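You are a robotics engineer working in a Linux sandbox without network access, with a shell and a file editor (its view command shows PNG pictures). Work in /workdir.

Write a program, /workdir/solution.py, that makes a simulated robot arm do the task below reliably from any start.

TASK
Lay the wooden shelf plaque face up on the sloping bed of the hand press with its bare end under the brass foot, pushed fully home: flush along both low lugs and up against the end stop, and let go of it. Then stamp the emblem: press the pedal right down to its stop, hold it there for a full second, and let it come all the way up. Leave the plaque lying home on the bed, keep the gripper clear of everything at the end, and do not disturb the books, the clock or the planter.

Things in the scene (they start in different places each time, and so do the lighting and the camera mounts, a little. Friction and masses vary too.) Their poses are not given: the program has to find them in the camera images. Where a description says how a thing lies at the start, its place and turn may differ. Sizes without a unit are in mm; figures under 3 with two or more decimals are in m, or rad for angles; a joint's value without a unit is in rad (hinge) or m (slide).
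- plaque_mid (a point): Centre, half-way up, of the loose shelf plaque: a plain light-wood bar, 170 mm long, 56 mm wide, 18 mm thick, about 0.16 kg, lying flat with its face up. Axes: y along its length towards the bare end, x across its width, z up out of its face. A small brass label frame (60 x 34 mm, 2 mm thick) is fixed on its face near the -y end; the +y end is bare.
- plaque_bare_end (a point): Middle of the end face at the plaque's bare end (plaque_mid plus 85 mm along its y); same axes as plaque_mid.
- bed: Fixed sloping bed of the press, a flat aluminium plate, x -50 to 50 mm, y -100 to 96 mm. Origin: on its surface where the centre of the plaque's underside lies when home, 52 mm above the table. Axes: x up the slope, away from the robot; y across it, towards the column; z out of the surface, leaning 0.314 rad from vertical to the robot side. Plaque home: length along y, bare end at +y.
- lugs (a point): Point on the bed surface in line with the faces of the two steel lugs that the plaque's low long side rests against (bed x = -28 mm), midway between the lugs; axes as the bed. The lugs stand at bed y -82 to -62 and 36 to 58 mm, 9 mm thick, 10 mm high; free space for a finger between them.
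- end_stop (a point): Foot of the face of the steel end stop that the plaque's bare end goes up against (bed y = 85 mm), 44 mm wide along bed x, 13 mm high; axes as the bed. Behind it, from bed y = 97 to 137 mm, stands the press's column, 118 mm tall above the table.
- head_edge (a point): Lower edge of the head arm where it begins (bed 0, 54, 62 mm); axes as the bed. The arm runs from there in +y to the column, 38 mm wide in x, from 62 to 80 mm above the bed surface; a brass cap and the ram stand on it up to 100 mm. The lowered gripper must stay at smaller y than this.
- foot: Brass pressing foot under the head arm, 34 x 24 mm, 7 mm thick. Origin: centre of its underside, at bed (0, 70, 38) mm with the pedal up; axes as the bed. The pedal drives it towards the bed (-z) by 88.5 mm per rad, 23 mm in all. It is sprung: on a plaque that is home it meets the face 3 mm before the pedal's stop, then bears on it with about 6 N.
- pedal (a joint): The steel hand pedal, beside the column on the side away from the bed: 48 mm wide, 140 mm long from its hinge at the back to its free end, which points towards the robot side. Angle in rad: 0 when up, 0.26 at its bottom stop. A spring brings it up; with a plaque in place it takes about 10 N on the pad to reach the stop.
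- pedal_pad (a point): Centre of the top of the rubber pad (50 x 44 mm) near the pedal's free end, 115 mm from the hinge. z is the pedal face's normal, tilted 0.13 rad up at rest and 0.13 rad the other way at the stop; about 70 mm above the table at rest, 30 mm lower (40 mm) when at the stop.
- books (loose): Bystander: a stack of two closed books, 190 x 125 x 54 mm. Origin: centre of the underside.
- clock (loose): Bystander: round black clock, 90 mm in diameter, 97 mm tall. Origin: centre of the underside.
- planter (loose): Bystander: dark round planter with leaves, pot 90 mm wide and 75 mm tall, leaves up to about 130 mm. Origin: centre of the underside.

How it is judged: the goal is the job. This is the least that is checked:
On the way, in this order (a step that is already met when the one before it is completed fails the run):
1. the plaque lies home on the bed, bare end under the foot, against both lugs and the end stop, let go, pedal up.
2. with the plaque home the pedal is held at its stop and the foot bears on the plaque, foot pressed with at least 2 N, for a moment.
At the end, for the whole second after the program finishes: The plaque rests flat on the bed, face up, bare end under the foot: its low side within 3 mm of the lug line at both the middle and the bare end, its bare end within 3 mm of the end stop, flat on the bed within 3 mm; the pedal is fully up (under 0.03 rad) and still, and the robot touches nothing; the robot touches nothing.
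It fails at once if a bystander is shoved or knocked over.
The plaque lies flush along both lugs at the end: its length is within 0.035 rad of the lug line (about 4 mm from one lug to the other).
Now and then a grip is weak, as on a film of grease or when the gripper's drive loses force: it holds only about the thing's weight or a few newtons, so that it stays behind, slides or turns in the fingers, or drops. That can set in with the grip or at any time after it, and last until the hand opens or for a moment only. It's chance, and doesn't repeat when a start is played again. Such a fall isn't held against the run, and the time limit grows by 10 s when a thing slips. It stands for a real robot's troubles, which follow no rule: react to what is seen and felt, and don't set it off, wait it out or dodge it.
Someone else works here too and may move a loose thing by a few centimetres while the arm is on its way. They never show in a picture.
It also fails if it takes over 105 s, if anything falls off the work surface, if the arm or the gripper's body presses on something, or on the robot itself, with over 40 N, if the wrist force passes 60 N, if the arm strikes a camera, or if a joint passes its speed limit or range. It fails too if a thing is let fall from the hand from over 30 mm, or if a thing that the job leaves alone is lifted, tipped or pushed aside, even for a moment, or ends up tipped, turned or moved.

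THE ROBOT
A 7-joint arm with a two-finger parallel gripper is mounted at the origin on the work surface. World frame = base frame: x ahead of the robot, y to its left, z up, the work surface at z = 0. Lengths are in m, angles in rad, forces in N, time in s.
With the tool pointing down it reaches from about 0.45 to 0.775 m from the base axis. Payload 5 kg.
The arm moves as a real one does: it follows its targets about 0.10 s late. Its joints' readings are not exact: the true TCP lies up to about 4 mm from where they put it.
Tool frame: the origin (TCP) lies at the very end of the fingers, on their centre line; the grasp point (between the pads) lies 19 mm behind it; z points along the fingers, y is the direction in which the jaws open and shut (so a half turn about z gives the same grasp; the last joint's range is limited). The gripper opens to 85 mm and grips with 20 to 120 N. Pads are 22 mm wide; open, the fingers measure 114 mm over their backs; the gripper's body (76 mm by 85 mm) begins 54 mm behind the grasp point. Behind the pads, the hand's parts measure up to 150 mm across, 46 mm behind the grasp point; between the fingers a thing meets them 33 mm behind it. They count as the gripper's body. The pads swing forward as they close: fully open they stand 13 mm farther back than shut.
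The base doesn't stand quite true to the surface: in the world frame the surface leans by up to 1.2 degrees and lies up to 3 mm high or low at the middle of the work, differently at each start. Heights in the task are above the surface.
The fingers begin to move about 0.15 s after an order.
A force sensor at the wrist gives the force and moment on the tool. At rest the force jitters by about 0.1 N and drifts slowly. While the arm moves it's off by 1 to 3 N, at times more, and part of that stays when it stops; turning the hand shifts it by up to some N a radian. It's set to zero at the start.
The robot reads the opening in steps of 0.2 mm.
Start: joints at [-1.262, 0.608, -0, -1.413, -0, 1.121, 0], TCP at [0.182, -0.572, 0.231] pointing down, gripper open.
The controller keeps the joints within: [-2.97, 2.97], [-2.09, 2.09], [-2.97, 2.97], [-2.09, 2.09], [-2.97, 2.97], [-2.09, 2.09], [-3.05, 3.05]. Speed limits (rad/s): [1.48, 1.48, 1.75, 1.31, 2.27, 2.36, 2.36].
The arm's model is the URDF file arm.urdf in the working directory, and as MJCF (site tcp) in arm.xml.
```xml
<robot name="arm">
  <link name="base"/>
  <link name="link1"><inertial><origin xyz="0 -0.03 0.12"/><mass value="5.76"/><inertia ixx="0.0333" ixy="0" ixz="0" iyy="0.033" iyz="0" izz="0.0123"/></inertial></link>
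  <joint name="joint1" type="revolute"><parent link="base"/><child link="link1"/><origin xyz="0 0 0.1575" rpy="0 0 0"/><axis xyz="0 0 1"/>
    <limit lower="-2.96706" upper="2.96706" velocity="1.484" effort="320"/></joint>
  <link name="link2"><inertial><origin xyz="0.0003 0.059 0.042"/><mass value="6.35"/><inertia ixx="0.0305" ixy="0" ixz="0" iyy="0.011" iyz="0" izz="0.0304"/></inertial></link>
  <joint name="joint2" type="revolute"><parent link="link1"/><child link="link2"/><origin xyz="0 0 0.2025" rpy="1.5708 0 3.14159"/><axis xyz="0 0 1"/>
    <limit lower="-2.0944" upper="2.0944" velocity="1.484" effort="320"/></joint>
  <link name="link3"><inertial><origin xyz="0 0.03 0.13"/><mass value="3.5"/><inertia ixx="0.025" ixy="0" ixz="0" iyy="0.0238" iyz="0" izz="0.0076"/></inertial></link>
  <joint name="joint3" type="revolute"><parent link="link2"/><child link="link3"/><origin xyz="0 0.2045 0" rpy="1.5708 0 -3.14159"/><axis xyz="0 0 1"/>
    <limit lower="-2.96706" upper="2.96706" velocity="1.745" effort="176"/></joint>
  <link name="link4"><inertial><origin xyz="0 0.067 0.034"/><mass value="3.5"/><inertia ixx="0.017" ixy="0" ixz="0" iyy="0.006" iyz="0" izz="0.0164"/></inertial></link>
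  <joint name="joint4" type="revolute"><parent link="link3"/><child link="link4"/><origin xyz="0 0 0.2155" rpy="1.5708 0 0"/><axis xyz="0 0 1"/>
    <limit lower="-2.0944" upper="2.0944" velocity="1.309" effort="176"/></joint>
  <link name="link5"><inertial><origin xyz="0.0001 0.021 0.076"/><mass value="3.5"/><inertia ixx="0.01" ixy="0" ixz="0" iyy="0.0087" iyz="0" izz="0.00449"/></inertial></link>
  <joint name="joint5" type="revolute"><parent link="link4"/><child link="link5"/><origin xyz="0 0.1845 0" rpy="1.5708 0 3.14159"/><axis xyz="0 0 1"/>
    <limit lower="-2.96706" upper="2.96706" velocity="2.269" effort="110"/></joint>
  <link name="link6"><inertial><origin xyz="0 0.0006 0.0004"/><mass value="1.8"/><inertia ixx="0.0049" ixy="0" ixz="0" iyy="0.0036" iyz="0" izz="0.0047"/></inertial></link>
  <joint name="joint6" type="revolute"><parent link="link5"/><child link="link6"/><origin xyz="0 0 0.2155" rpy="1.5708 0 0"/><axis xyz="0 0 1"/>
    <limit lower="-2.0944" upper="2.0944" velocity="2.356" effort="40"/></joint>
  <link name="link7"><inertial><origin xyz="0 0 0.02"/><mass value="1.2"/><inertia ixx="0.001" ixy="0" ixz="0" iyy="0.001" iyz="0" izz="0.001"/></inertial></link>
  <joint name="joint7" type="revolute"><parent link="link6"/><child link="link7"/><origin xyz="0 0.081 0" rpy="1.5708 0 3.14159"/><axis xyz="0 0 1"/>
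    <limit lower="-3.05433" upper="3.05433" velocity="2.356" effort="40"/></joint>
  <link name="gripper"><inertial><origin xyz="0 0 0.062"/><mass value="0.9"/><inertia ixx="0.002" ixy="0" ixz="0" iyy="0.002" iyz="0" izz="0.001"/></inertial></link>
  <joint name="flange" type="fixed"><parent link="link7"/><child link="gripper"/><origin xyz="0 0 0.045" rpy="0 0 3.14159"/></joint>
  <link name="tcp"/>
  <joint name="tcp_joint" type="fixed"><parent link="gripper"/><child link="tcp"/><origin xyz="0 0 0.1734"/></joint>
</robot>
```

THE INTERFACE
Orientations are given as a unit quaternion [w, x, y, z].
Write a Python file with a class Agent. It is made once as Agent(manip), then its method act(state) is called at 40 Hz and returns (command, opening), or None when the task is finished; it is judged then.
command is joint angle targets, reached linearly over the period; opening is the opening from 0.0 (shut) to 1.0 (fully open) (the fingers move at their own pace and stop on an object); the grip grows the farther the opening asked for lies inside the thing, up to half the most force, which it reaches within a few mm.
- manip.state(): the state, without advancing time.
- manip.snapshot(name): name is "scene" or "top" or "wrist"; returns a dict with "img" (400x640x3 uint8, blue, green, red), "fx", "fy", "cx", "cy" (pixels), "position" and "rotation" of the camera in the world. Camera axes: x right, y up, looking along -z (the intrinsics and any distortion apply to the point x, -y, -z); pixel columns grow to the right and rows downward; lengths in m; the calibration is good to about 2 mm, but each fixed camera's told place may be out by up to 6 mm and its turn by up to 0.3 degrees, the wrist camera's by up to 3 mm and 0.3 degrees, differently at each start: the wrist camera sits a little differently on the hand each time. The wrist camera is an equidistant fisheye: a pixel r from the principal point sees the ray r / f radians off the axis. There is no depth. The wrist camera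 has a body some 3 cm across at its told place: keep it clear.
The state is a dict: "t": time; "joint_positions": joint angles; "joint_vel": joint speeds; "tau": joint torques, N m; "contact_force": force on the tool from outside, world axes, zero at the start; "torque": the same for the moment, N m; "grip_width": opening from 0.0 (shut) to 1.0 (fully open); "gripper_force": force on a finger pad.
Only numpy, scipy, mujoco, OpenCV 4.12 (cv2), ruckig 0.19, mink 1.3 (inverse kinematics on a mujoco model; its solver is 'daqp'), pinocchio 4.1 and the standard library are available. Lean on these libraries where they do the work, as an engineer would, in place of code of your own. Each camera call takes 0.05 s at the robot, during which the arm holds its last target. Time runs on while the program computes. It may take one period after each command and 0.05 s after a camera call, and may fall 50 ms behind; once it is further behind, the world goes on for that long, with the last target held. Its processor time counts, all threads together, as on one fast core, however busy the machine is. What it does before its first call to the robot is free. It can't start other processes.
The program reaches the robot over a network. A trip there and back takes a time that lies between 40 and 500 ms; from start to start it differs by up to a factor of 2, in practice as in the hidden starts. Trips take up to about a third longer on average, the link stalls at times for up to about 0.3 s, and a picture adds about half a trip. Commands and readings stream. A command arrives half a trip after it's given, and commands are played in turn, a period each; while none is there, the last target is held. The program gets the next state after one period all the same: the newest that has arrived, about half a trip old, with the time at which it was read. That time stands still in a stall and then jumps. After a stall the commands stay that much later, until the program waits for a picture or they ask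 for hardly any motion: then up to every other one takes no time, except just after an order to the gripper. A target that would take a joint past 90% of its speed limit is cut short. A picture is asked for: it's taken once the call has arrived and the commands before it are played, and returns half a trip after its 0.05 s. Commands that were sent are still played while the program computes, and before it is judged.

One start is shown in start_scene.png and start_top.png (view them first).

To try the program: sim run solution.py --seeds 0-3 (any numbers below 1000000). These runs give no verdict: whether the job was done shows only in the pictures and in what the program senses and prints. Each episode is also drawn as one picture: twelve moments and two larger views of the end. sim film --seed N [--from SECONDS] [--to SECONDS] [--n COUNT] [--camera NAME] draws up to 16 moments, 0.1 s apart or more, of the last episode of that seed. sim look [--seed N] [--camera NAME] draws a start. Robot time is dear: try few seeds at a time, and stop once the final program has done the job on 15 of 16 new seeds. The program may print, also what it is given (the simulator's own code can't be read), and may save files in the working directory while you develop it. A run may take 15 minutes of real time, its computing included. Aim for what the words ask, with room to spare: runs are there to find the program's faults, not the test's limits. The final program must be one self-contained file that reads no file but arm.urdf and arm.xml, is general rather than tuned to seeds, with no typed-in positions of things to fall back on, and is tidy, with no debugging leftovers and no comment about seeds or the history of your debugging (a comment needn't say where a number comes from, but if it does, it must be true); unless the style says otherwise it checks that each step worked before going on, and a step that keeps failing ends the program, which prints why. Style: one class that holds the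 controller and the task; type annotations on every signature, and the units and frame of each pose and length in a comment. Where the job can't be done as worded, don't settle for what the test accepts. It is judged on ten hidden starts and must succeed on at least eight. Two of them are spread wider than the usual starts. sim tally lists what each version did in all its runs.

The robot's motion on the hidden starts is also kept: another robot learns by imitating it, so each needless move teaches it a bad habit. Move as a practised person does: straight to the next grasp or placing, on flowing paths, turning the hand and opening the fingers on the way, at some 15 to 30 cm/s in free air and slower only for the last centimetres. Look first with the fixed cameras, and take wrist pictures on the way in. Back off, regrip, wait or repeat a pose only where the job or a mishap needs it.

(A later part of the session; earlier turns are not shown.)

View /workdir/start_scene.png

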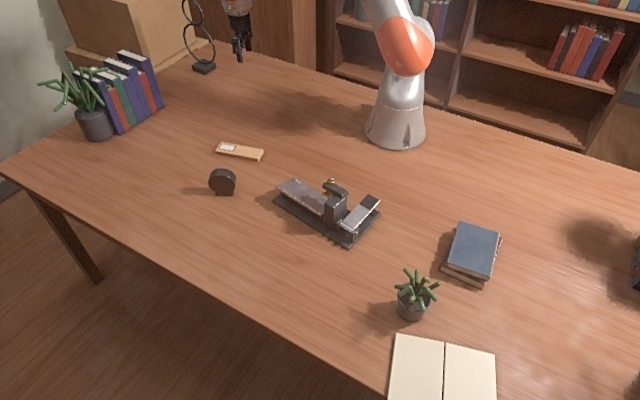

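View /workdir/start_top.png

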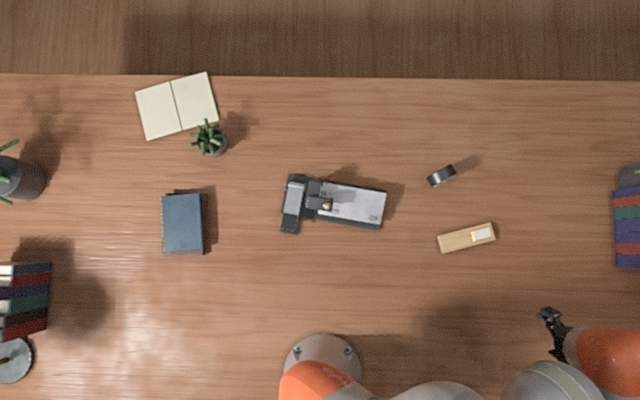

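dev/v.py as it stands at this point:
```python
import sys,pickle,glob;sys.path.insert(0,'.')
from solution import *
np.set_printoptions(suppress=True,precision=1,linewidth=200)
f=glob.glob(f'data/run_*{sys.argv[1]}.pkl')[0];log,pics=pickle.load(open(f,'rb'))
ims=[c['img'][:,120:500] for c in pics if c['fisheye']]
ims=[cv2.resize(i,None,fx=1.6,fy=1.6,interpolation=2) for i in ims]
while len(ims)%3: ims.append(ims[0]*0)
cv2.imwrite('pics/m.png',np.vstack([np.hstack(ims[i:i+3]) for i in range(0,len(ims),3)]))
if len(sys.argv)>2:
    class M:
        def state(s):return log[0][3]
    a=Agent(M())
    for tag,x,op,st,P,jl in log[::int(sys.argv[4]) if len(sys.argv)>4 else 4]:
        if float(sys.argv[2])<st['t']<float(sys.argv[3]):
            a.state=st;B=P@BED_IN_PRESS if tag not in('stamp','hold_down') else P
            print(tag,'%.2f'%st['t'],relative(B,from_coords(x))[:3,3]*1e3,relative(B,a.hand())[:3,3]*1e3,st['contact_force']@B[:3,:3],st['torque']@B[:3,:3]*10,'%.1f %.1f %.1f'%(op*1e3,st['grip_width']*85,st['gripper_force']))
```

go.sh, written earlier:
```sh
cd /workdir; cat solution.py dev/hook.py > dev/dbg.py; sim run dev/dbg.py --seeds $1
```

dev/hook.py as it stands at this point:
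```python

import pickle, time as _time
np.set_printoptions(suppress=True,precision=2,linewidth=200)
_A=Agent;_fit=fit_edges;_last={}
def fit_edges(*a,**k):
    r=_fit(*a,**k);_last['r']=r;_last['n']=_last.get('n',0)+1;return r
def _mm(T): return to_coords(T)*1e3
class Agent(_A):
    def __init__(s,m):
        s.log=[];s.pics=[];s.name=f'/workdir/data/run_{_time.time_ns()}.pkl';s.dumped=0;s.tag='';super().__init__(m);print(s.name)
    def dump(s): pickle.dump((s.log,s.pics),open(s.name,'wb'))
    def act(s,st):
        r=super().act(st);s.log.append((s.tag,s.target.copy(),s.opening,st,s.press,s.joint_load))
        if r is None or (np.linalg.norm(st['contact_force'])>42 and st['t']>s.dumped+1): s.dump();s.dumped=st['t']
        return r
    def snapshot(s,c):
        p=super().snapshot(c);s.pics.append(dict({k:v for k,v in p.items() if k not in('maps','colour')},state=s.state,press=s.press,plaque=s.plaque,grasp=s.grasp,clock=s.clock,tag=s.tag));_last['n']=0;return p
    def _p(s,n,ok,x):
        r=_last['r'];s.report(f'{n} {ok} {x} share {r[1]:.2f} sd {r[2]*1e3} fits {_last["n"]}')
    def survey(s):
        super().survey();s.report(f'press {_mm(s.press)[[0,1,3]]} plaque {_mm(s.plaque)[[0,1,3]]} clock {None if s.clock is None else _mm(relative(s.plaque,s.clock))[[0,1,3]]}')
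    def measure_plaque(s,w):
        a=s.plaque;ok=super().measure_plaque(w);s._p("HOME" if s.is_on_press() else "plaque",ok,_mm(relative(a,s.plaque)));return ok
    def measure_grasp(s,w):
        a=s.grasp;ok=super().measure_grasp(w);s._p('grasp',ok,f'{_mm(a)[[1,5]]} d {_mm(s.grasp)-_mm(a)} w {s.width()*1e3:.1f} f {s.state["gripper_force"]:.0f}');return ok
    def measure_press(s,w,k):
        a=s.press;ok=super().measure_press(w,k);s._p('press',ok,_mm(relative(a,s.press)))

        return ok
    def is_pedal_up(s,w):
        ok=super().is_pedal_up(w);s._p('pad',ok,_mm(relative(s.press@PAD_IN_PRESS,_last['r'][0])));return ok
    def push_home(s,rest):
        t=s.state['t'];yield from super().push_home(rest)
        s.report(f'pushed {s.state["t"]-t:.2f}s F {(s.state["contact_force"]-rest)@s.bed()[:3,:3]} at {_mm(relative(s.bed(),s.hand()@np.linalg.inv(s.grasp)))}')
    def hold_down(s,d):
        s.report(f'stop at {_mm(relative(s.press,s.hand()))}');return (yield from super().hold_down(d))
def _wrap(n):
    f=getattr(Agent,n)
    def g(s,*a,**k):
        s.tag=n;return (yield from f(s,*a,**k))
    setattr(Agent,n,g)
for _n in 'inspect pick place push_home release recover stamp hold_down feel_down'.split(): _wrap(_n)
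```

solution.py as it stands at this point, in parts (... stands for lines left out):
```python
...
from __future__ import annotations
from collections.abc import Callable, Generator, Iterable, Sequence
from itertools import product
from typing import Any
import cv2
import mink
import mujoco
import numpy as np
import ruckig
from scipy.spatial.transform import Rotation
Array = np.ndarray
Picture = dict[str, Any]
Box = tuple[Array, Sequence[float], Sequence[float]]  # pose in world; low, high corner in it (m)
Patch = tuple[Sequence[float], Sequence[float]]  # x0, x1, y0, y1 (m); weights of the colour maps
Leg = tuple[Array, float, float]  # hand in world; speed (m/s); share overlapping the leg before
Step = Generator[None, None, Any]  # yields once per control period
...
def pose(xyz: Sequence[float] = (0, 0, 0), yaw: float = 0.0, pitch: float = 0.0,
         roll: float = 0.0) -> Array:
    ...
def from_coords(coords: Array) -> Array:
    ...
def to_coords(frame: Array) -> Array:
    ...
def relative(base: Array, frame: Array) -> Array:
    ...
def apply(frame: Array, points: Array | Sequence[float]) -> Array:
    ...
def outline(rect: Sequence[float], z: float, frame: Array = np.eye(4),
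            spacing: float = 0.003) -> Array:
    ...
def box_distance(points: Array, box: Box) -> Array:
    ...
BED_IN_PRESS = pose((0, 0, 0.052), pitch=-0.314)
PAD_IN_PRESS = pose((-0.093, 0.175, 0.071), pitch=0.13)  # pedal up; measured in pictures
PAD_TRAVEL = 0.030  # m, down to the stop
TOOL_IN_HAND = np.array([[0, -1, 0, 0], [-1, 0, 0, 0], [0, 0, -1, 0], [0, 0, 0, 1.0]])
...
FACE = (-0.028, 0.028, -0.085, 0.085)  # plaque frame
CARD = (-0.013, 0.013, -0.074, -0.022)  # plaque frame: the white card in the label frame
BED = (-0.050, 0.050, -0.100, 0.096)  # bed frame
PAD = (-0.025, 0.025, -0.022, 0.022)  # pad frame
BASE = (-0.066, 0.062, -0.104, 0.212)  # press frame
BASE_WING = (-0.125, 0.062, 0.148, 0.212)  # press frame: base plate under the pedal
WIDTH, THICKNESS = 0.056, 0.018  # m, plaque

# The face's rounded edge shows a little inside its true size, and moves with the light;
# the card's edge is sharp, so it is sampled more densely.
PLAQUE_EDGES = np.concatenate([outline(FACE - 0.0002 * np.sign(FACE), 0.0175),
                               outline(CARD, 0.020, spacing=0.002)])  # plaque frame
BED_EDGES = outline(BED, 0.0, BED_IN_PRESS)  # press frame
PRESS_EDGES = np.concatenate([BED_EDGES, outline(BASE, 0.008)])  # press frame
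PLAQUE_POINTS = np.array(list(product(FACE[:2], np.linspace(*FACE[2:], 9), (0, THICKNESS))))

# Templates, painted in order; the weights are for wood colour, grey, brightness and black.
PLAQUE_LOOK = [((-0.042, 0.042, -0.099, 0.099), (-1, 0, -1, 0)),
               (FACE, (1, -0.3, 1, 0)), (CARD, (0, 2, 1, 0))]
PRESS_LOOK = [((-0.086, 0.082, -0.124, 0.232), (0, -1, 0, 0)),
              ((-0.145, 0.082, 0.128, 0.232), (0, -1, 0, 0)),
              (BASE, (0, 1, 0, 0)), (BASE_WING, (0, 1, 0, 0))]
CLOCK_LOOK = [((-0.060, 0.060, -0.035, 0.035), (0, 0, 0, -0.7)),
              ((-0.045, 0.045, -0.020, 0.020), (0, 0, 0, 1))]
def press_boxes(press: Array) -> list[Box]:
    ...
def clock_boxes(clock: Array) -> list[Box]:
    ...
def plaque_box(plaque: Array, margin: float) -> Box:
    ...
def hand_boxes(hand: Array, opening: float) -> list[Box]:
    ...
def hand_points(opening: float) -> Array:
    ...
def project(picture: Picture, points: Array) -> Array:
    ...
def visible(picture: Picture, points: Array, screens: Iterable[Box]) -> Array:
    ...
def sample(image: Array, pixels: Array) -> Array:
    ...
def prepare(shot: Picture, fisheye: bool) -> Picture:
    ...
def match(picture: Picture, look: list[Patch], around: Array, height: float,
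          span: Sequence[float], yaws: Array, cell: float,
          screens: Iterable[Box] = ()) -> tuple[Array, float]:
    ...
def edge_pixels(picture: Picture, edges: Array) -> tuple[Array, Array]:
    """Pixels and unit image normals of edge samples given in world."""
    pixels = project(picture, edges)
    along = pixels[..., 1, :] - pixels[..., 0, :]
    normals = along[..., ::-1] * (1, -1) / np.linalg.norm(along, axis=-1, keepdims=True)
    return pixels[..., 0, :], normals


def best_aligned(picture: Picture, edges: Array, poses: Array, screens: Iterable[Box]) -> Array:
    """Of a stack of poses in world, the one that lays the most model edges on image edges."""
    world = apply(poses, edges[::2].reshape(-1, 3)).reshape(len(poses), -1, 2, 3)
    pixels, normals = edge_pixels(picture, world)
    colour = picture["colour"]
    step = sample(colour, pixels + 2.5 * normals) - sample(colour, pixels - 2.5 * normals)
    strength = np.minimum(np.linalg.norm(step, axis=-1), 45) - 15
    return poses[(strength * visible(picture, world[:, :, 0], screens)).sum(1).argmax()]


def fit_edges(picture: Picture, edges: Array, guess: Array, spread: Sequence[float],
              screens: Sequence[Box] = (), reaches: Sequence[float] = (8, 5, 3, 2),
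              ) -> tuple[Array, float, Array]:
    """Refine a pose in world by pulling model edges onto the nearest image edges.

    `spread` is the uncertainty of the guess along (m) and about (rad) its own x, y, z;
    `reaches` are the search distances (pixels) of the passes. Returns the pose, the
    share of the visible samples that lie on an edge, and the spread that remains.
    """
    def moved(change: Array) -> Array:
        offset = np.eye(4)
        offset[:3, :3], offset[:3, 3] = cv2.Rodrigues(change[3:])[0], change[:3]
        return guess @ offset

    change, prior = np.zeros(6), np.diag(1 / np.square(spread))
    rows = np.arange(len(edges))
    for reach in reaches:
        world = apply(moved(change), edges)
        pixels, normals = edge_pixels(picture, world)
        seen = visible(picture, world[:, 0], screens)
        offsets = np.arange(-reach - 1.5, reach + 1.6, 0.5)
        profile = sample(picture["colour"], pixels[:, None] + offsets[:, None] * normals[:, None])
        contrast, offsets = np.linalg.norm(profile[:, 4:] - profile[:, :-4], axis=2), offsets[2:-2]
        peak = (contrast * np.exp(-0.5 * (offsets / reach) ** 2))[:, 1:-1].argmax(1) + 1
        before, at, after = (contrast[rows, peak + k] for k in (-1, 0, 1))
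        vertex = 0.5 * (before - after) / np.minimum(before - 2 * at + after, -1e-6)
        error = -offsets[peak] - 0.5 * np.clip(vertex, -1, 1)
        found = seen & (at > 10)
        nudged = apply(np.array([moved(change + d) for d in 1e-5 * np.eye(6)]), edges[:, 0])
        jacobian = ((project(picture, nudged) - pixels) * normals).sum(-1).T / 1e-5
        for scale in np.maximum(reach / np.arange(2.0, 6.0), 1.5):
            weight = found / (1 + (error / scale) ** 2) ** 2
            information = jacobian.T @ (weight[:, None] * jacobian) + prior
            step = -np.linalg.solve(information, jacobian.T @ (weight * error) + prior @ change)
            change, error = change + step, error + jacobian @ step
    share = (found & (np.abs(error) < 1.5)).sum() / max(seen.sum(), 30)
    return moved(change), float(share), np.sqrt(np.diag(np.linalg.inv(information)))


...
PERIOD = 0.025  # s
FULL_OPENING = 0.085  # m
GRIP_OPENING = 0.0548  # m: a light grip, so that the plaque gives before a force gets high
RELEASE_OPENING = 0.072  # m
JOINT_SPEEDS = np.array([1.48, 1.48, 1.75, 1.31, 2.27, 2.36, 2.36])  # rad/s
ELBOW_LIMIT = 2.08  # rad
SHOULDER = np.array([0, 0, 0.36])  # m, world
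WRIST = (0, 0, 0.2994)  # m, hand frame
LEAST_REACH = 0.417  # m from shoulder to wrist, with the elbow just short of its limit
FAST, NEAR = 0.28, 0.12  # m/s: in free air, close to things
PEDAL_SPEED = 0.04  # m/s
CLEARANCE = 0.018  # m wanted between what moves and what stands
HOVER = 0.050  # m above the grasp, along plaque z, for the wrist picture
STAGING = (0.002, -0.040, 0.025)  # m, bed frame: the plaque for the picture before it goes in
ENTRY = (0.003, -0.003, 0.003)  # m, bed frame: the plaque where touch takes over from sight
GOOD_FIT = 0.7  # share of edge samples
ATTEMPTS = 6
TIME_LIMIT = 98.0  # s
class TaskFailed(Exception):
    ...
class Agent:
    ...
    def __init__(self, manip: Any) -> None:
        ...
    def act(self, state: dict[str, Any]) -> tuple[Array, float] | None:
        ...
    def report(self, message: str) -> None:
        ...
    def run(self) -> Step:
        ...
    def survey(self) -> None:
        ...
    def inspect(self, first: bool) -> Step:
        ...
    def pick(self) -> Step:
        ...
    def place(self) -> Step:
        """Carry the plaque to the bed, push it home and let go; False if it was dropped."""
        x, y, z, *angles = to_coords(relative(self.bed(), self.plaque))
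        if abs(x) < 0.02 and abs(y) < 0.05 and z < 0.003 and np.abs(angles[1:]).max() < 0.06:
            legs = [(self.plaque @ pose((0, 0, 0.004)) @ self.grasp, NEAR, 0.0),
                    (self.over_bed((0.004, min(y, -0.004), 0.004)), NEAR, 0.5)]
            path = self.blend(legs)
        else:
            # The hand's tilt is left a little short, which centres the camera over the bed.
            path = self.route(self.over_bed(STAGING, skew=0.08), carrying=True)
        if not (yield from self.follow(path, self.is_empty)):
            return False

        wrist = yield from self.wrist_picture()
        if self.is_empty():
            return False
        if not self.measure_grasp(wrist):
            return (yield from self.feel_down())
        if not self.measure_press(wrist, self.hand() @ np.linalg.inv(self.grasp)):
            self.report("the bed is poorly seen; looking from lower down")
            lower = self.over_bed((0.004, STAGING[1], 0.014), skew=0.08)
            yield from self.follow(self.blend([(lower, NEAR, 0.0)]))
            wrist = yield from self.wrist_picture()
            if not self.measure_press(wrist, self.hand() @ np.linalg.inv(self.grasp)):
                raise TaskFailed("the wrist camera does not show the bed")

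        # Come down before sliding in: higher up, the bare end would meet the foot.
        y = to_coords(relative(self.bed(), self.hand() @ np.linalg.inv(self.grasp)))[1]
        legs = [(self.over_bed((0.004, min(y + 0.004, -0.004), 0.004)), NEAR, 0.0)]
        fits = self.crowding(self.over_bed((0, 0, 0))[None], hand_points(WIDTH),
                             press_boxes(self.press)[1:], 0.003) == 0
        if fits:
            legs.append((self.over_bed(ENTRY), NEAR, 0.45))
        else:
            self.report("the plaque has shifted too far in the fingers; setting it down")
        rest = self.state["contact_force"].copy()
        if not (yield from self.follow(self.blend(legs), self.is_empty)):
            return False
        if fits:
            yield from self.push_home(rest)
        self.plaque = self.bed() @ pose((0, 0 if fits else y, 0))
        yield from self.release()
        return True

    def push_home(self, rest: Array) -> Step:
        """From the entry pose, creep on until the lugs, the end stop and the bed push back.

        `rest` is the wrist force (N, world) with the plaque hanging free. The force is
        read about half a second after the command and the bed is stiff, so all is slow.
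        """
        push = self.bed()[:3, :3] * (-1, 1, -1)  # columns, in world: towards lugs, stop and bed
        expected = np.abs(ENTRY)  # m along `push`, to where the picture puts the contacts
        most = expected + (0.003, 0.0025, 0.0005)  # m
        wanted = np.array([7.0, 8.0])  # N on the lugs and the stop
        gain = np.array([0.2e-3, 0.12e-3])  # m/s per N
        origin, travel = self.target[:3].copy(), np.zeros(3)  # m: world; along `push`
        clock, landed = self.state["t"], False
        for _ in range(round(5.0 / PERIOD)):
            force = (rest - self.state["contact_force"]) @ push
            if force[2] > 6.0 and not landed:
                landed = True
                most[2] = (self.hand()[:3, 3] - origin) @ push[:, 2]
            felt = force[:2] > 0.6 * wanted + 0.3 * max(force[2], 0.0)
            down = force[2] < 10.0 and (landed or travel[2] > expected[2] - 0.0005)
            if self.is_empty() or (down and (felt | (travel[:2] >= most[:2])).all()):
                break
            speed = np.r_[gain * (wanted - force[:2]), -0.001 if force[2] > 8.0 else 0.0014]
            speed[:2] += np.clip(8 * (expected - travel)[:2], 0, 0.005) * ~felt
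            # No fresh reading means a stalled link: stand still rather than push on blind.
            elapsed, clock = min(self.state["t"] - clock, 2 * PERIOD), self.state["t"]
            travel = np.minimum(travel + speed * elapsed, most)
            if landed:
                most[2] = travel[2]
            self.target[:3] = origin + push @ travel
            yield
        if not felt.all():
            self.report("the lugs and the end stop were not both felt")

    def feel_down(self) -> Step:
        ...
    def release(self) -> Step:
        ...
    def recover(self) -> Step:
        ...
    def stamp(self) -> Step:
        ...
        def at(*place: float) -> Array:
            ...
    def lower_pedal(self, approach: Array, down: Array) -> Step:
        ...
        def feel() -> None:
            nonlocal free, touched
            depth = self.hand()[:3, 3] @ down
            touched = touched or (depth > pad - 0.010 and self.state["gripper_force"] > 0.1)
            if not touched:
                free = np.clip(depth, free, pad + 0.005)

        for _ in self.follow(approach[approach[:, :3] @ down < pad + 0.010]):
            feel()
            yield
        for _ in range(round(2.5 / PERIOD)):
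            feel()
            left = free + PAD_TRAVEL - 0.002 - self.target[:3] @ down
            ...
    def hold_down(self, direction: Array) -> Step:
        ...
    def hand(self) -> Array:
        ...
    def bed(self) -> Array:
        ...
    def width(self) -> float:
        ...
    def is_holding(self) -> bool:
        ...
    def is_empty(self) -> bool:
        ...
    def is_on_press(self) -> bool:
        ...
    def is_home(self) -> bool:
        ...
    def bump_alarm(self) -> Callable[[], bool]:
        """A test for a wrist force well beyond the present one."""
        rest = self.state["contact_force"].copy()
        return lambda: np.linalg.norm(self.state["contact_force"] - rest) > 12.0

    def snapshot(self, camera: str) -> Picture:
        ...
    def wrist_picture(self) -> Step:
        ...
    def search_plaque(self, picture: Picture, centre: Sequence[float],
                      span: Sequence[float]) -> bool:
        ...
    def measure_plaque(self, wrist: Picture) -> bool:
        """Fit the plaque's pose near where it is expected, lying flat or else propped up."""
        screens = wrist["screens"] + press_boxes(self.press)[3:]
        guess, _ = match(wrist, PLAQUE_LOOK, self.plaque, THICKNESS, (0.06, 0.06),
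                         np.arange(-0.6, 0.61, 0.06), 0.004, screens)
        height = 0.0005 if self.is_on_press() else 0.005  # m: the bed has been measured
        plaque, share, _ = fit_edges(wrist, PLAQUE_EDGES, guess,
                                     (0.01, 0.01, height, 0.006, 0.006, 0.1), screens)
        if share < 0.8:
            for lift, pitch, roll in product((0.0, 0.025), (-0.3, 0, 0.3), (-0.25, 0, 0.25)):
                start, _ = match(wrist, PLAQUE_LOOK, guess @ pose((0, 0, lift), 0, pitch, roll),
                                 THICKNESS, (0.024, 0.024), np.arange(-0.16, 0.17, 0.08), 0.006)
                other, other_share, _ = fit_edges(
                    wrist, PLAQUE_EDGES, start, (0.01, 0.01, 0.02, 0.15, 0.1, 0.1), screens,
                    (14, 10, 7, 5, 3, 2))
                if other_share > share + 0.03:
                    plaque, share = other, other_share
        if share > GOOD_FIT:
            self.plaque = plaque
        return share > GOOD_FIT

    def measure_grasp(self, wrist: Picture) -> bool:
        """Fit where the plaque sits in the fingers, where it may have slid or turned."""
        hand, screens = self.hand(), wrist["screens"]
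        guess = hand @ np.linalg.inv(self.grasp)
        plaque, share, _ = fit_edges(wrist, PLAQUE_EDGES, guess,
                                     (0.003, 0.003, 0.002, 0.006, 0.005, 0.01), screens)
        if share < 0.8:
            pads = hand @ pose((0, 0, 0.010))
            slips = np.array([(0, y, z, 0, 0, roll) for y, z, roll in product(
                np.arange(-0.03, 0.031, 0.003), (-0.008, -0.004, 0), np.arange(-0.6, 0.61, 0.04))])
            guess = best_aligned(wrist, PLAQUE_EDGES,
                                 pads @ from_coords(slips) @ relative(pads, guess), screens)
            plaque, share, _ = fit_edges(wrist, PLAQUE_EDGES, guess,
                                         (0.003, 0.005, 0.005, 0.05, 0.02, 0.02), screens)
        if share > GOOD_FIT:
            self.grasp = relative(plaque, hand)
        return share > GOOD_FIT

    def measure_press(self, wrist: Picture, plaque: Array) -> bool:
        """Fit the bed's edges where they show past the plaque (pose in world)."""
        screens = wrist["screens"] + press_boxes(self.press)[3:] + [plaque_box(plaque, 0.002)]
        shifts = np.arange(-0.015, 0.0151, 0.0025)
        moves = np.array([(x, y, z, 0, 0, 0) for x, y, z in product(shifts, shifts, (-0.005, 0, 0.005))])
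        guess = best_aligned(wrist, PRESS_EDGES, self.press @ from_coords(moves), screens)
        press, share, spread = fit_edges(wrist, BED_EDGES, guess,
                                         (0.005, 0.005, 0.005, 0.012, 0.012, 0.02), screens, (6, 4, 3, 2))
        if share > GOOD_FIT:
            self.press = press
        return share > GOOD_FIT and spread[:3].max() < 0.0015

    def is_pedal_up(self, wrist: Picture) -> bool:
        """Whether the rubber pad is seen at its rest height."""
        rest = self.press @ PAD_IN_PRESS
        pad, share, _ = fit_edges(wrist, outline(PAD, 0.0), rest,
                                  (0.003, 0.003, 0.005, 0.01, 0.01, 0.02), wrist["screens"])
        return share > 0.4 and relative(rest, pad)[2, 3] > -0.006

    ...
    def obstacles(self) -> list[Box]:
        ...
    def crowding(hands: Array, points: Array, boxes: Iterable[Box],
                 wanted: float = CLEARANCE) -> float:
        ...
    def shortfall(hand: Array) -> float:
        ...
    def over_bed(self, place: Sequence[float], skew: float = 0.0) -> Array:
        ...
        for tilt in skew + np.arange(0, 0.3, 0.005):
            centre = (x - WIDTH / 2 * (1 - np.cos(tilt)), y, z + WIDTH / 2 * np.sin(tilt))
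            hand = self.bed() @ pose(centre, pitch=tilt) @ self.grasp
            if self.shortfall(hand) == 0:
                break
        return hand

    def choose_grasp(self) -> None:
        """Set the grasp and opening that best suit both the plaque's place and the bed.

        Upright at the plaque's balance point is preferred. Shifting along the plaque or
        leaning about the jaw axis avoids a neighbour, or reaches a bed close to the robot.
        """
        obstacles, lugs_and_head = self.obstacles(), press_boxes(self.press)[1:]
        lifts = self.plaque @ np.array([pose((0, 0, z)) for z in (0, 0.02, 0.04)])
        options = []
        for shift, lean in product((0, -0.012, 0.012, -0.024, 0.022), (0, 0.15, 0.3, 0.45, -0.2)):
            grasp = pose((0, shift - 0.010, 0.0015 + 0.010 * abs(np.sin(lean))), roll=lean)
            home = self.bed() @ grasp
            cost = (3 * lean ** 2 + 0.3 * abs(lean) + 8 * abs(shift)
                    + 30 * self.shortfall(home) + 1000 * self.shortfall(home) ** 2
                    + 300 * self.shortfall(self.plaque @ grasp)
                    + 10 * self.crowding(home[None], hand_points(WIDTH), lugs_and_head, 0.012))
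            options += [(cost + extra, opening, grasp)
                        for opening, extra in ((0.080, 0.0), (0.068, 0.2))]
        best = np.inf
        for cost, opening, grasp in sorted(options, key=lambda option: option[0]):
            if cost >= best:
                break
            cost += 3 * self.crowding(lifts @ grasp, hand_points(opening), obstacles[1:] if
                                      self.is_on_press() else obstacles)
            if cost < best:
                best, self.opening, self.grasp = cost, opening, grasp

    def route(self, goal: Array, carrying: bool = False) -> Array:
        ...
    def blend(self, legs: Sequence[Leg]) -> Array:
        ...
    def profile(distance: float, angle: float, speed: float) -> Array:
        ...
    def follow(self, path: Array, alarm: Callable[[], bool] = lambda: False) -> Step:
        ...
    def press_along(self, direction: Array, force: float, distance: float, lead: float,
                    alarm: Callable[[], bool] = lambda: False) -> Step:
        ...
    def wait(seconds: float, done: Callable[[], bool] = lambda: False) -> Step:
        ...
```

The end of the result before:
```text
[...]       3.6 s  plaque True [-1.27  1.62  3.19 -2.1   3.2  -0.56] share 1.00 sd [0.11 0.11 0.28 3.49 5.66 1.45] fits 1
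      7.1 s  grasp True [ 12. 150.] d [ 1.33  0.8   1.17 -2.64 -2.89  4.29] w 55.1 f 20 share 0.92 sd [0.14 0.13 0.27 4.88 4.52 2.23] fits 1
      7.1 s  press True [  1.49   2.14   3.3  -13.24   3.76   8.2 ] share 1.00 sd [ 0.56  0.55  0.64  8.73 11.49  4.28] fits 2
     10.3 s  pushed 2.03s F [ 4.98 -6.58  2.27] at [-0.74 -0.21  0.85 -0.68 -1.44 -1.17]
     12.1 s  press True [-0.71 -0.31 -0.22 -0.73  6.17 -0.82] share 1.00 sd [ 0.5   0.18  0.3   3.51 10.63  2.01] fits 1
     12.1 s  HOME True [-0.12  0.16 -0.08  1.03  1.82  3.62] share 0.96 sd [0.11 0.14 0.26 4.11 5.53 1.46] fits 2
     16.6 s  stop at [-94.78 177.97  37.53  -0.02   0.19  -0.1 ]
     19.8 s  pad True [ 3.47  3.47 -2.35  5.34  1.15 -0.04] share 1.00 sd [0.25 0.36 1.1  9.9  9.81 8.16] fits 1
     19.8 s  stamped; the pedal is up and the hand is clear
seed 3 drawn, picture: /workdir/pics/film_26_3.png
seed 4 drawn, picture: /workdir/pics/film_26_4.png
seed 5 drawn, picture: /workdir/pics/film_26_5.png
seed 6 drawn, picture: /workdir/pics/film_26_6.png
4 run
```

```bash
cd /workdir; python dev/v.py 0387455730 8 20 6 | cut -c1-150; python dev/v.py 0532823116 8 10 2| cut -c1-150
```

View /workdir/pics/film_26_4.png

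```text
place 8.06 [4.4 7.2 7.2] [  3.9 -26.2  12.9] [ 0.1 -1.  -2.3] [-2.3  4.3  0.6] 54.8 55.1 20.1
place 8.22 [4.3 9.8 7.2] [  4.9 -19.3   8.2] [ 0.4 -1.5 -1.6] [-2.8  4.4  0.6] 54.8 55.1 20.1
push_home 8.32 [ 3.9 10.2  7.1] [ 4.7 -9.6  7.7] [ 0.5 -0.8 -1. ] [-2.1  4.4  0.5] 54.8 55.1 20.1
push_home 8.51 [ 2.7 11.3  6.8] [4.3 7.1 7.2] [ 0.1  1.  -1.2] [-1.3  4.4  0.5] 54.8 55.1 20.1
push_home 8.58 [ 2.3 11.8  6.7] [4.2 9.2 7.1] [ 0.4  0.4 -1. ] [-1.6  4.3  0.5] 54.8 55.1 20.1
push_home 8.78 [ 1.4 12.7  6.4] [ 3.6 10.4  7. ] [ 0.5 -0.3 -1. ] [-2.   4.4  0.5] 54.8 55.1 20.1
push_home 8.94 [ 1.1 12.9  6.2] [ 2.5 11.4  6.7] [ 0.2 -0.4 -1.3] [-1.9  4.6  0.5] 54.8 55.1 20.1
push_home 9.04 [ 1.  13.   6.1] [ 2.1 11.8  6.7] [ 0.7 -0.4 -1.2] [-2.1  4.4  0.5] 54.8 55.1 20.1
push_home 9.26 [ 0.8 13.1  5.8] [ 1.3 12.5  6.3] [ 0.6 -3.4 -0.9] [-7.9  3.7 -0. ] 54.8 55.1 20.2
push_home 9.39 [ 0.6 13.2  5.6] [ 1.2 12.5  6.2] [ 0.9 -4.5 -0.8] [-9.9  3.5 -0.2] 54.8 55.1 20.2
push_home 9.56 [ 0.4 13.3  5.4] [ 1.  12.6  5.9] [ 1.  -5.9 -0.5] [-12.8   3.   -0.4] 54.8 55.1 20.3
push_home 9.71 [ 0.2 13.3  5.2] [ 0.9 12.6  5.7] [ 1.1 -6.2 -0.3] [-13.9   2.9  -0.4] 54.8 55.1 20.3
push_home 9.85 [ 0.  13.3  5. ] [ 0.7 12.6  5.6] [ 1.4 -6.7 -0.2] [-14.8   2.2  -0.5] 54.8 55.1 20.3
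push_home 9.98 [-0.1 13.3  4.8] [ 0.7 12.6  5.4] [ 2.5 -7.1  0.3] [-15.    0.   -0.9] 54.8 55.1 20.4
push_home 10.14 [-0.2 13.4  4.6] [ 0.6 12.6  5.2] [ 4.1 -7.   0.7] [-15.   -3.1  -1.4] 54.8 55.1 20.4
release 10.28 [-0.3 13.4  4.4] [ 0.6 12.6  5. ] [ 5.1 -7.1  1.1] [-14.8  -5.4  -1.8] 72.0 55.1 20.4
release 10.46 [-0.3 13.4  4.4] [ 0.6 12.6  4.8] [ 6.  -6.9  1.1] [-14.7  -7.3  -1.9] 72.0 55.1 20.4
release 10.59 [-0.3 13.4  4.4] [ 0.6 12.6  4.6] [ 6.4 -7.1  1.4] [-14.8  -8.1  -2. ] 72.0 55.1 20.4
inspect 10.77 [-0.3 13.4  4.4] [ 0.  13.1  4.5] [ 0.3 -0.3  0.5] [-1.4  3.6  0.5] 72.0 60.9 0.0
inspect 10.88 [-0.1 13.3  8.6] [-0.3 13.4  4.4] [ 0.9 -0.3  0.5] [-1.6  3.3  0.4] 72.0 71.9 0.0
inspect 11.06 [ 0.4 13.1 25.8] [-0.3 13.4  4.4] [ 0.9 -0.3  0.6] [-1.6  3.3  0.3] 72.0 71.9 0.0
inspect 11.21 [ 1.1 12.9 45.5] [-0.3 13.4  4.5] [ 1.  -0.4  0.4] [-1.7  3.2  0.5] 72.0 71.9 0.0
inspect 11.33 [ 1.3 12.8 53.8] [-0.3 13.3  6.8] [ 0.9 -0.1 -0.9] [-1.7  3.3  0.3] 72.0 71.9 0.0
inspect 11.52 [ 1.3 12.8 54.2] [ 0.3 13.2 24.5] [ 1.4 -0.1  0.5] [-1.8  3.2  0.3] 72.0 71.9 0.0
stamp 12.22 [-16.2  12.9 104.3] [-15.4  13.  104.1] [ 0.7 -0.3  0.6] [-1.7  3.2 -0.1] 0.0 71.9 0.0
stamp 12.50 [-26.5  11.3 108. ] [-15.4  13.  104.1] [ 0.6 -0.2  0.6] [-1.8  3.3 -0.1] 0.0 71.9 0.0
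stamp 12.68 [-51.2   9.2 116.8] [-15.7  13.  104.1] [ 0.6 -0.2  0.6] [-1.7  3.2 -0.1] 0.0 71.9 0.0
stamp 12.82 [-79.2  19.2 126.2] [-20.3  12.4 105.6] [ 0.4 -0.4  0. ] [-1.7  2.7 -0.3] 0.0 55.5 0.0
stamp 12.97 [-95.8  48.3 130.9] [-38.   10.5 111.8] [ 0.9 -1.5 -0. ] [-1.6  2.1 -0.3] 0.0 32.8 0.0
stamp 13.10 [-98.  89. 130.] [-62.   12.5 120.2] [ 0.6 -2.   1.1] [-1.6  1.4 -0.2] 0.0 12.7 0.0
stamp 13.26 [-96.1 130.3 127.7] [-86.9  30.9 128.4] [-0.4 -2.1 -0.6] [-1.2  0.8 -0.1] 0.0 0.0 0.0
stamp 13.42 [-94.7 162.1 121.8] [-97.   66.1 130.7] [-0.6  4.9 -0.1] [ 2.9 -0.   0.1] 0.0 0.0 0.0
stamp 13.57 [-94.1 176.4 105.9] [-97.5  91.5 129.8] [ 0.3 -2.   0.3] [-0.9 -0.2 -0. ] 0.0 0.0 0.0
stamp 13.72 [-94.  178.   88.1] [-95.9 131.  127.5] [ 0.6  0.1 -0.3] [ 0.3 -0.3  0. ] 0.0 0.0 0.0
stamp 13.87 [-94.3 178.   71.2] [-94.5 161.8 120.7] [1.2 0.5 1.6] [ 0.7 -0.4 -0. ] 0.0 0.0 0.0
stamp 13.98 [-94.7 178.   63.9] [-94.1 174.  109.1] [ 0.2  1.8 -0.1] [ 0.7 -0.3  0.1] 0.0 0.0 0.0
stamp 14.18 [-94.8 178.   57.9] [-94.  177.9  86.4] [1.  0.  0.5] [ 0.  -0.3  0.1] 0.0 0.0 0.0
stamp 14.32 [-94.8 178.   51.9] [-94.4 178.   71. ] [ 0.2  0.2 -0.6] [-0.1 -0.3 -0.1] 0.0 0.0 0.0
stamp 14.47 [-94.8 178.   46.2] [-94.8 178.   63.8] [-0.4 -0.4  1.3] [-0.3  1.9  0. ] 0.0 0.0 0.6
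stamp 14.59 [-94.8 178.   43.9] [-94.8 178.   58.7] [-0.4 -0.3  2. ] [-0.3  2.6 -0. ] 0.0 0.0 0.8
stamp 14.59 [-94.8 178.   43. ] [-94.8 178.   58.7] [-0.4 -0.3  2. ] [-0.3  2.6 -0. ] 0.0 0.0 0.8
stamp 14.92 [-94.8 178.   42.1] [-95.  178.   46.8] [-2.3 -0.6  2.4] [-0.7  5.1 -0.1] 0.0 -0.0 1.4
stamp 15.07 [-94.8 178.   41.5] [-95.  178.   45.3] [-2.5 -1.1  3.2] [-1.4  6.5 -0.1] 0.0 -0.0 1.5
stamp 15.14 [-94.8 178.   41.5] [-95.  178.   44.5] [-2.2 -0.8  3.2] [-1.3  6.1 -0.2] 0.0 -0.0 1.6
stamp 15.38 [-94.8 178.   40.9] [-95.  177.9  42.8] [-2.3 -0.9  3.3] [-1.5  6.1 -0.1] 0.0 -0.0 1.6
stamp 15.52 [-94.8 178.   40. ] [-95. 178.  42.] [-2.8 -1.4  5.8] [-2.1  7.  -0.2] 0.0 -0.0 2.8
stamp 15.66 [-94.8 178.   39.5] [-95.  178.   41.5] [-2.8 -1.2  6. ] [-2.2  7.1 -0.2] 0.0 -0.0 3.0
stamp 15.82 [-94.8 178.   38.9] [-94.9 178.   40.9] [-2.8 -1.2  6.3] [-2.4  7.  -0.2] 0.0 -0.0 3.3
stamp 15.97 [-94.8 178.   38.1] [-94.9 178.   40.1] [-2.9 -1.5  7.1] [-2.6  6.7 -0.1] 0.0 -0.0 3.6
stamp 16.11 [-94.8 178.   37.5] [-94.9 178.   39.5] [-2.9 -1.4  7.6] [-2.8  6.8 -0. ] 0.0 -0.0 3.8
stamp 16.27 [-94.8 178.   36.9] [-94.9 178.   38.9] [-2.6 -1.7  7.8] [-3.   6.7 -0.1] 0.0 -0.0 4.1
stamp 16.41 [-94.8 178.   36.2] [-94.9 178.   38.2] [-2.6 -1.7  8.5] [-3.   6.4  0.1] 0.0 -0.0 4.3
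stamp 16.55 [-94.8 178.   35.7] [-94.8 178.   37.7] [-3.4 -2.3 14.4] [-4.2  8.2 -0.1] 0.0 -0.0 7.3
hold_down 16.70 [-94.8 178.   35.6] [-94.7 178.   37.2] [-4.5 -2.9 20.1] [-5.4 10.4 -0.2] 0.0 -0.0 10.3
hold_down 16.82 [-94.8 178.   35.6] [-94.7 178.   36.8] [-5.7 -3.3 26. ] [-6.7 12.5 -0.1] 0.0 -0.0 13.2
hold_down 17.02 [-94.8 178.   35.7] [-94.6 178.   36.3] [-7.  -4.  31.7] [-8.  15.1 -0.1] 0.0 -0.0 16.2
hold_down 17.05 [-94.8 178.   35.7] [-94.6 178.   36.3] [-7.  -4.  31.9] [-8.  15.2 -0.1] 0.0 -0.0 16.3
hold_down 17.30 [-94.8 178.   35.8] [-94.6 178.   36.3] [-7.2 -4.  31.8] [-8.1 15.4 -0.2] 0.0 -0.0 16.2
hold_down 17.43 [-94.8 178.   35.9] [-94.6 178.   36.3] [-7.1 -3.9 31.2] [-8.1 15.7 -0.2] 0.0 -0.0 16.0
hold_down 17.55 [-94.8 178.   36. ] [-94.6 178.   36.4] [-6.9 -3.9 30.3] [-8.1 15.4 -0.2] 0.0 -0.0 15.5
hold_down 17.75 [-94.8 178.   36.3] [-94.6 178.   36.5] [-6.6 -3.9 29.1] [-7.6 14.8 -0.1] 0.0 -0.0 14.9
hold_down 17.92 [-94.7 178.   41.3] [-94.7 178.   36.6] [-6.6 -3.8 28.3] [-7.6 14.5 -0.2] 0.0 -0.0 14.5
hold_down 18.04 [-94.5 178.   47.1] [-94.7 178.   36.6] [-6.4 -3.7 27.6] [-7.5 14.1 -0.1] 0.0 -0.0 14.2
hold_down 18.16 [-94.4 178.   53. ] [-94.7 178.   37.1] [-5.3 -3.5 19.9] [-6.  12.1 -0.1] 0.0 -0.0 10.5
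hold_down 18.29 [-94.3 178.   58.9] [-94.9 177.9  40.4] [-3.4 -1.9  6.2] [-3.5  8.6 -0.1] 0.0 -0.0 3.4
hold_down 18.52 [-94.1 178.   64.8] [-94.7 178.   49.3] [-1.8 -0.1  2.4] [-0.9  5.  -0.1] 0.0 -0.0 1.2
hold_down 18.67 [-94.  178.   74.4] [-94.4 178.   54.9] [ 0.5 -0.7  1.4] [-0.6  0.2  0. ] 0.0 -0.0 0.7
hold_down 18.82 [-94.  178.   90.6] [-94.1 178.   60.8] [ 1.6 -0.1  1.1] [-0.  -2.3 -0.1] 0.0 -0.0 0.4
hold_down 18.96 [-94.  178.  107.6] [-94.1 178.   66.8] [ 0.7 -0.2 -0.6] [-0.  -1.  -0.1] 0.0 -0.0 0.2
hold_down 19.12 [-94.  178.  115.7] [-94.1 178.   79.3] [ 0.6 -1.   0. ] [-0.1 -0.3 -0. ] 0.0 0.0 0.0
hold_down 19.27 [-94. 178. 116.] [-94. 178.  97.] [ 0.5 -0.5 -0.4] [-0.  -0.4 -0.1] 0.0 0.0 0.0
Traceback (most recent call last):
  File "/workdir/dev/v.py", line 4, in <module>
    f=glob.glob(f'data/run_*{sys.argv[1]}.pkl')[0];log,pics=pickle.load(open(f,'rb'))
      ~~~~~~~~~~~~~~~~~~~~~~~~~~~~~~~~~~~~~~~~~^^^
IndexError: list index out of range
```

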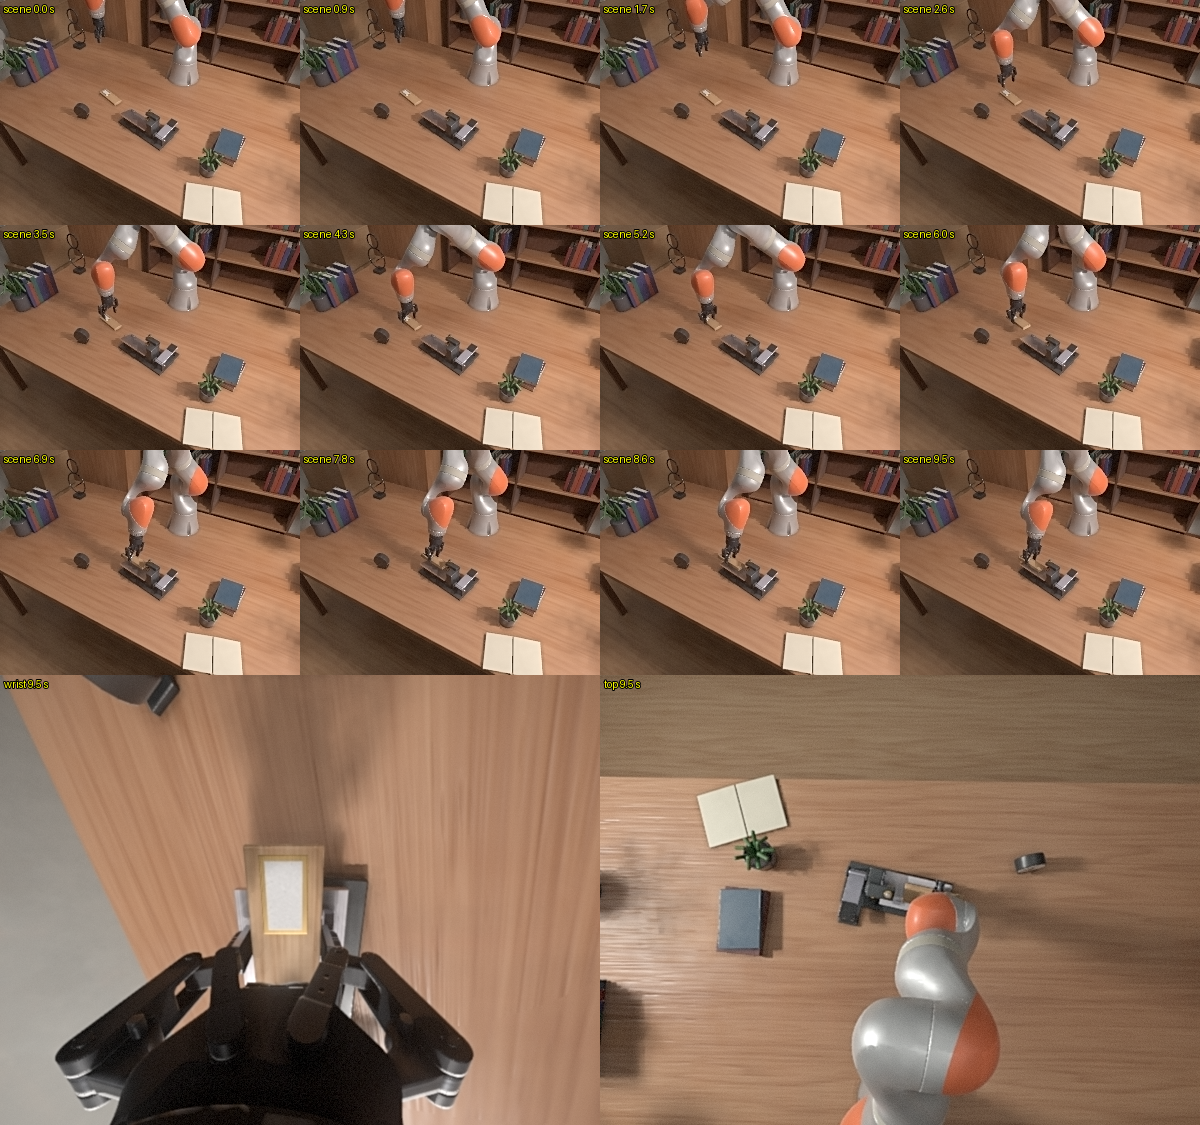

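```bash
cd /workdir; cat > dev/ed.py <<'E'
s=open('/workdir/solution.py').read()
def rep(a,b):
    global s
    assert s.count(a)>=1,a
    s=s.replace(a,b)
def between(a,b,new):
    global s
    i=s.index(a);j=s.index(b,i);s=s[:i]+new+s[j:]
def save(): open('/workdir/solution.py','w').write(s)
E
python - <<'E'
exec(open('dev/ed.py').read())
between('def best_aligned','def fit_edges','''def best_aligned(picture: Picture, edges: Array, poses: Array, screens: Iterable[Box]) -> Array:
    """Of a stack of poses in world, the one that best lays the model's edges on image edges.

    An image edge with the table on its inner side is a shadow's and does not count.
    Edges along x and along y weigh the same, however little of either can be seen.
    """
    along_x = np.abs(edges[:, 1, 1] - edges[:, 0, 1]) < 0.0005
    world = apply(poses, edges.reshape(-1, 3)).reshape(len(poses), -1, 2, 3)
    pixels, normals = edge_pixels(picture, world)
    inner, outer = pixels + 2.5 * normals, pixels - 2.5 * normals
    step = sample(picture["colour"], inner) - sample(picture["colour"], outer)
    on_thing = sample(picture["maps"], inner)[..., :2].sum(-1)
    seen = visible(picture, world[:, :, 0], screens)
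    strength = np.minimum(np.linalg.norm(step, axis=-1), 45) * on_thing * seen
    scores = sum(strength[:, part].sum(1) / (seen[:, part].sum(1) + 3)
                 for part in (along_x, ~along_x))
    return poses[scores.argmax()]


''')
rep('"""Pixels and unit image normals of edge samples given in world."""','"""Pixels and inward unit normals in the image of edge samples given in world."""')
rep("PRESS_EDGES = np.concatenate([BED_EDGES, outline(BASE, 0.008)])  # press frame","PRESS_EDGES = np.concatenate([BED_EDGES, outline(BASE, 0.008)])  # press frame")
rep('''        guess = best_aligned(wrist, PRESS_EDGES, self.press @ from_coords(moves), screens)
''','''        edges = PRESS_EDGES[PRESS_EDGES[:, 0, 1] < 0][::2]  # the half nearer the camera
        guess = best_aligned(wrist, edges, self.press @ from_coords(moves), screens)
''')
rep('guess = best_aligned(wrist, PLAQUE_EDGES,','guess = best_aligned(wrist, PLAQUE_EDGES[::3],')
rep('0.012, 0.012, 0.02), screens, (6, 4, 3, 2))','0.008, 0.006, 0.02), screens,\n                                         (6, 4, 3, 2))')
rep('''        if share > GOOD_FIT:
            self.press = press
        return share > GOOD_FIT and spread[:3].max() < 0.0015''','''        good = share > 0.85 and spread[:3].max() < 0.0015
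        if good:
            self.press = press
        return good''')
between("        # Come down before sliding in",'        rest = self.state["contact_force"].copy()\n        if not (yield from self.follow(self.blend(legs), self.is_empty','''        fits = self.crowding(self.over_bed((0, 0, 0))[None], hand_points(WIDTH),
                             press_boxes(self.press)[1:], 0.003) == 0
        if not fits:
            self.report("the plaque has shifted too far in the fingers; setting it down")
        end = ENTRY[1] if fits else min(ENTRY[1], -0.013 - self.grasp[1, 3])  # m, bed y
        legs = self.entry_legs(end)
''')
rep('pose((0, 0 if fits else y, 0))','pose((0, 0 if fits else end, 0))')
rep('''    def choose_grasp''','''    def entry_legs(self, end: float) -> list[Leg]:
        """The way of the held plaque to the entry pose, but at bed y = `end` (m).

        It comes down enough to pass under the foot, yet keeps the lower finger above
        the nearer lug until it has gone by.
        """
        _, y, z = relative(self.bed(), self.hand() @ np.linalg.inv(self.grasp))[:3, 3]
        past_lug = min(-0.043 - self.grasp[1, 3], end)
        legs = []
        if z > 0.011:
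            y = min(STAGING[1] + 0.005, end)
            legs.append((self.over_bed((0.004, y, 0.011)), NEAR, 0.0))
        if y < past_lug - 0.003:
            legs.append((self.over_bed((0.004, past_lug, 0.010)), NEAR, 0.5))
        return legs + [(self.over_bed((ENTRY[0], end, ENTRY[2])), NEAR, 0.5)]

    def choose_grasp''')
rep('''        clock, landed = self.state["t"], False
''','''        landed = False
''')
rep('''            if force[2] > 6.0 and not landed:
                landed = True
                most[2] = (self.hand()[:3, 3] - origin) @ push[:, 2]
''','''            sunk = (self.hand()[:3, 3] - origin) @ push[:, 2]
            if landed or force[2] > 6.0:
                landed, most[2] = True, min(travel[2], max(sunk, -0.001))
            else:
                # Never far ahead of the last reading, which bounds the force on the bed.
                most[2] = min(max(sunk, 0.0) + 0.0008, expected[2] + 0.0005)
''')
rep('(0.003, 0.0025, 0.0005)','(0.003, 0.0025, 0.0)')
between("            # No fresh reading means","            self.target[:3] = origin + push","            travel = np.minimum(travel + speed * PERIOD, most)\n")
rep("else 0.0014]","else 0.002]")
rep("travel[2] > expected[2] - 0.0005","travel[2] > expected[2] - 0.0007")
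rep("PAD_TRAVEL - 0.002 - self","PAD_TRAVEL - 0.001 - self")
rep("[2, 3] > -0.006","[2, 3] > -0.010")
rep('"""Whether the rubber pad is seen at its rest height."""','"""Whether the rubber pad is seen near its rest height, rather than stuck below it."""')
save()
E
sed -i 's/tag=s.tag));_last/tag=s.tag));s.dump();_last/' dev/hook.py
cat > dev/e2.py <<'E'
import sys,pickle,glob,time;sys.path.insert(0,'.')
from solution import *
np.set_printoptions(suppress=True,precision=1,linewidth=200)
rng=np.random.default_rng(0);bad=n=0
for f in sorted(glob.glob('data/run_*')):
    log,pics=pickle.load(open(f,'rb'))
    class M:
        def state(s):return pics[0]['state']
    a=Agent(M())
    for c in pics[1:]:
        if c['tag']!='place':continue
        p=prepare(c,True);a.state=c['state'];a.press=c['press'];a.grasp=c['grasp'];a.measure_grasp(p);K=a.hand()@np.linalg.inv(a.grasp)
        ok=a.measure_press(p,K);P=a.press;E=[];t=time.time()
        for k in range(12):
            a.press=P@pose(rng.uniform(-1,1,3)*[.012,.012,.006],rng.uniform(-.025,.025));o=a.measure_press(p,K);E.append((o,*np.abs(relative(P,a.press)[:3,3])*1e3))
        E=np.array(E);print(f[-13:],ok,int(E[:,0].sum()),E[E[:,0]>0,1:].max(0) if E[:,0].any() else '',round((time.time()-t)/12,3))
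E
OMP_NUM_THREADS=1 python dev/e2.py; bash dev/go.sh 4
```

```text
095113613.pkl True 9 [0.3 0.2 0.1] 0.134
100536221.pkl True 12 [0.2 0.1 0.2] 0.145
100536221.pkl True 12 [0.1 0.1 0.1] 0.16
086541288.pkl True 12 [0.2 0.1 0.2] 0.148
386549366.pkl True 12 [0.2 0.2 0.3] 0.157
387455730.pkl True 12 [0.1 0.2 0.3] 0.171
seed 4: ran (20.61 s, 0.6 s of it while the program computed)
  peaks (forces smoothed over 0.04 s; joint_speed as a share of its limit): {'wrist_N': 34.54, 'joint_speed': 0.41}
  printed:
    /workdir/data/run_1799216188689644610.pkl
      0.3 s  press [ 576.82  -35.96 -218.87] plaque [ 452.01 -324.35 -291.59] clock [ 225.36   26.42 2091.59]
      3.2 s  plaque True [  8.44  -1.79   1.84 -35.23   4.1   -2.93] share 1.00 sd [0.12 0.14 0.3  3.43 5.66 1.66] fits 1
      7.2 s  grasp True [-10.   0.] d [ 0.4  -0.21  0.06  0.5  -0.51  3.65] w 55.3 f 24 share 0.88 sd [0.18 0.13 0.33 5.38 4.66 2.87] fits 1
      7.2 s  press True [ 7.93  0.34 -0.4  -3.91  0.19  0.51] share 1.00 sd [0.53 0.52 0.67 7.48 5.97 5.75] fits 2
     10.2 s  pushed 2.07s F [ 7.35 -5.63  0.61] at [-0.5   0.62  1.   -0.43 -1.43 -0.25]
     12.1 s  press True [-0.14  0.01 -0.09  1.43  0.48  1.06] share 0.99 sd [0.33 0.28 0.38 5.4  5.96 3.21] fits 1
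     12.1 s  HOME True [ 0.17  0.47  0.5  -0.14  0.53 -4.37] share 0.99 sd [0.12 0.15 0.3  4.75 5.67 1.66] fits 2
     16.1 s  stop at [-94.84 177.97  42.59   0.01   0.34  -0.18]
     19.2 s  pad True [ 1.54  2.75 -1.3   3.48  0.39  0.29] share 0.97 sd [0.25 0.37 1.14 9.93 9.84 8.57] fits 1
     19.2 s  stamped; the pedal is up and the hand is clear
seed 4 drawn, picture: /workdir/pics/film_27_4.png
1 run
```

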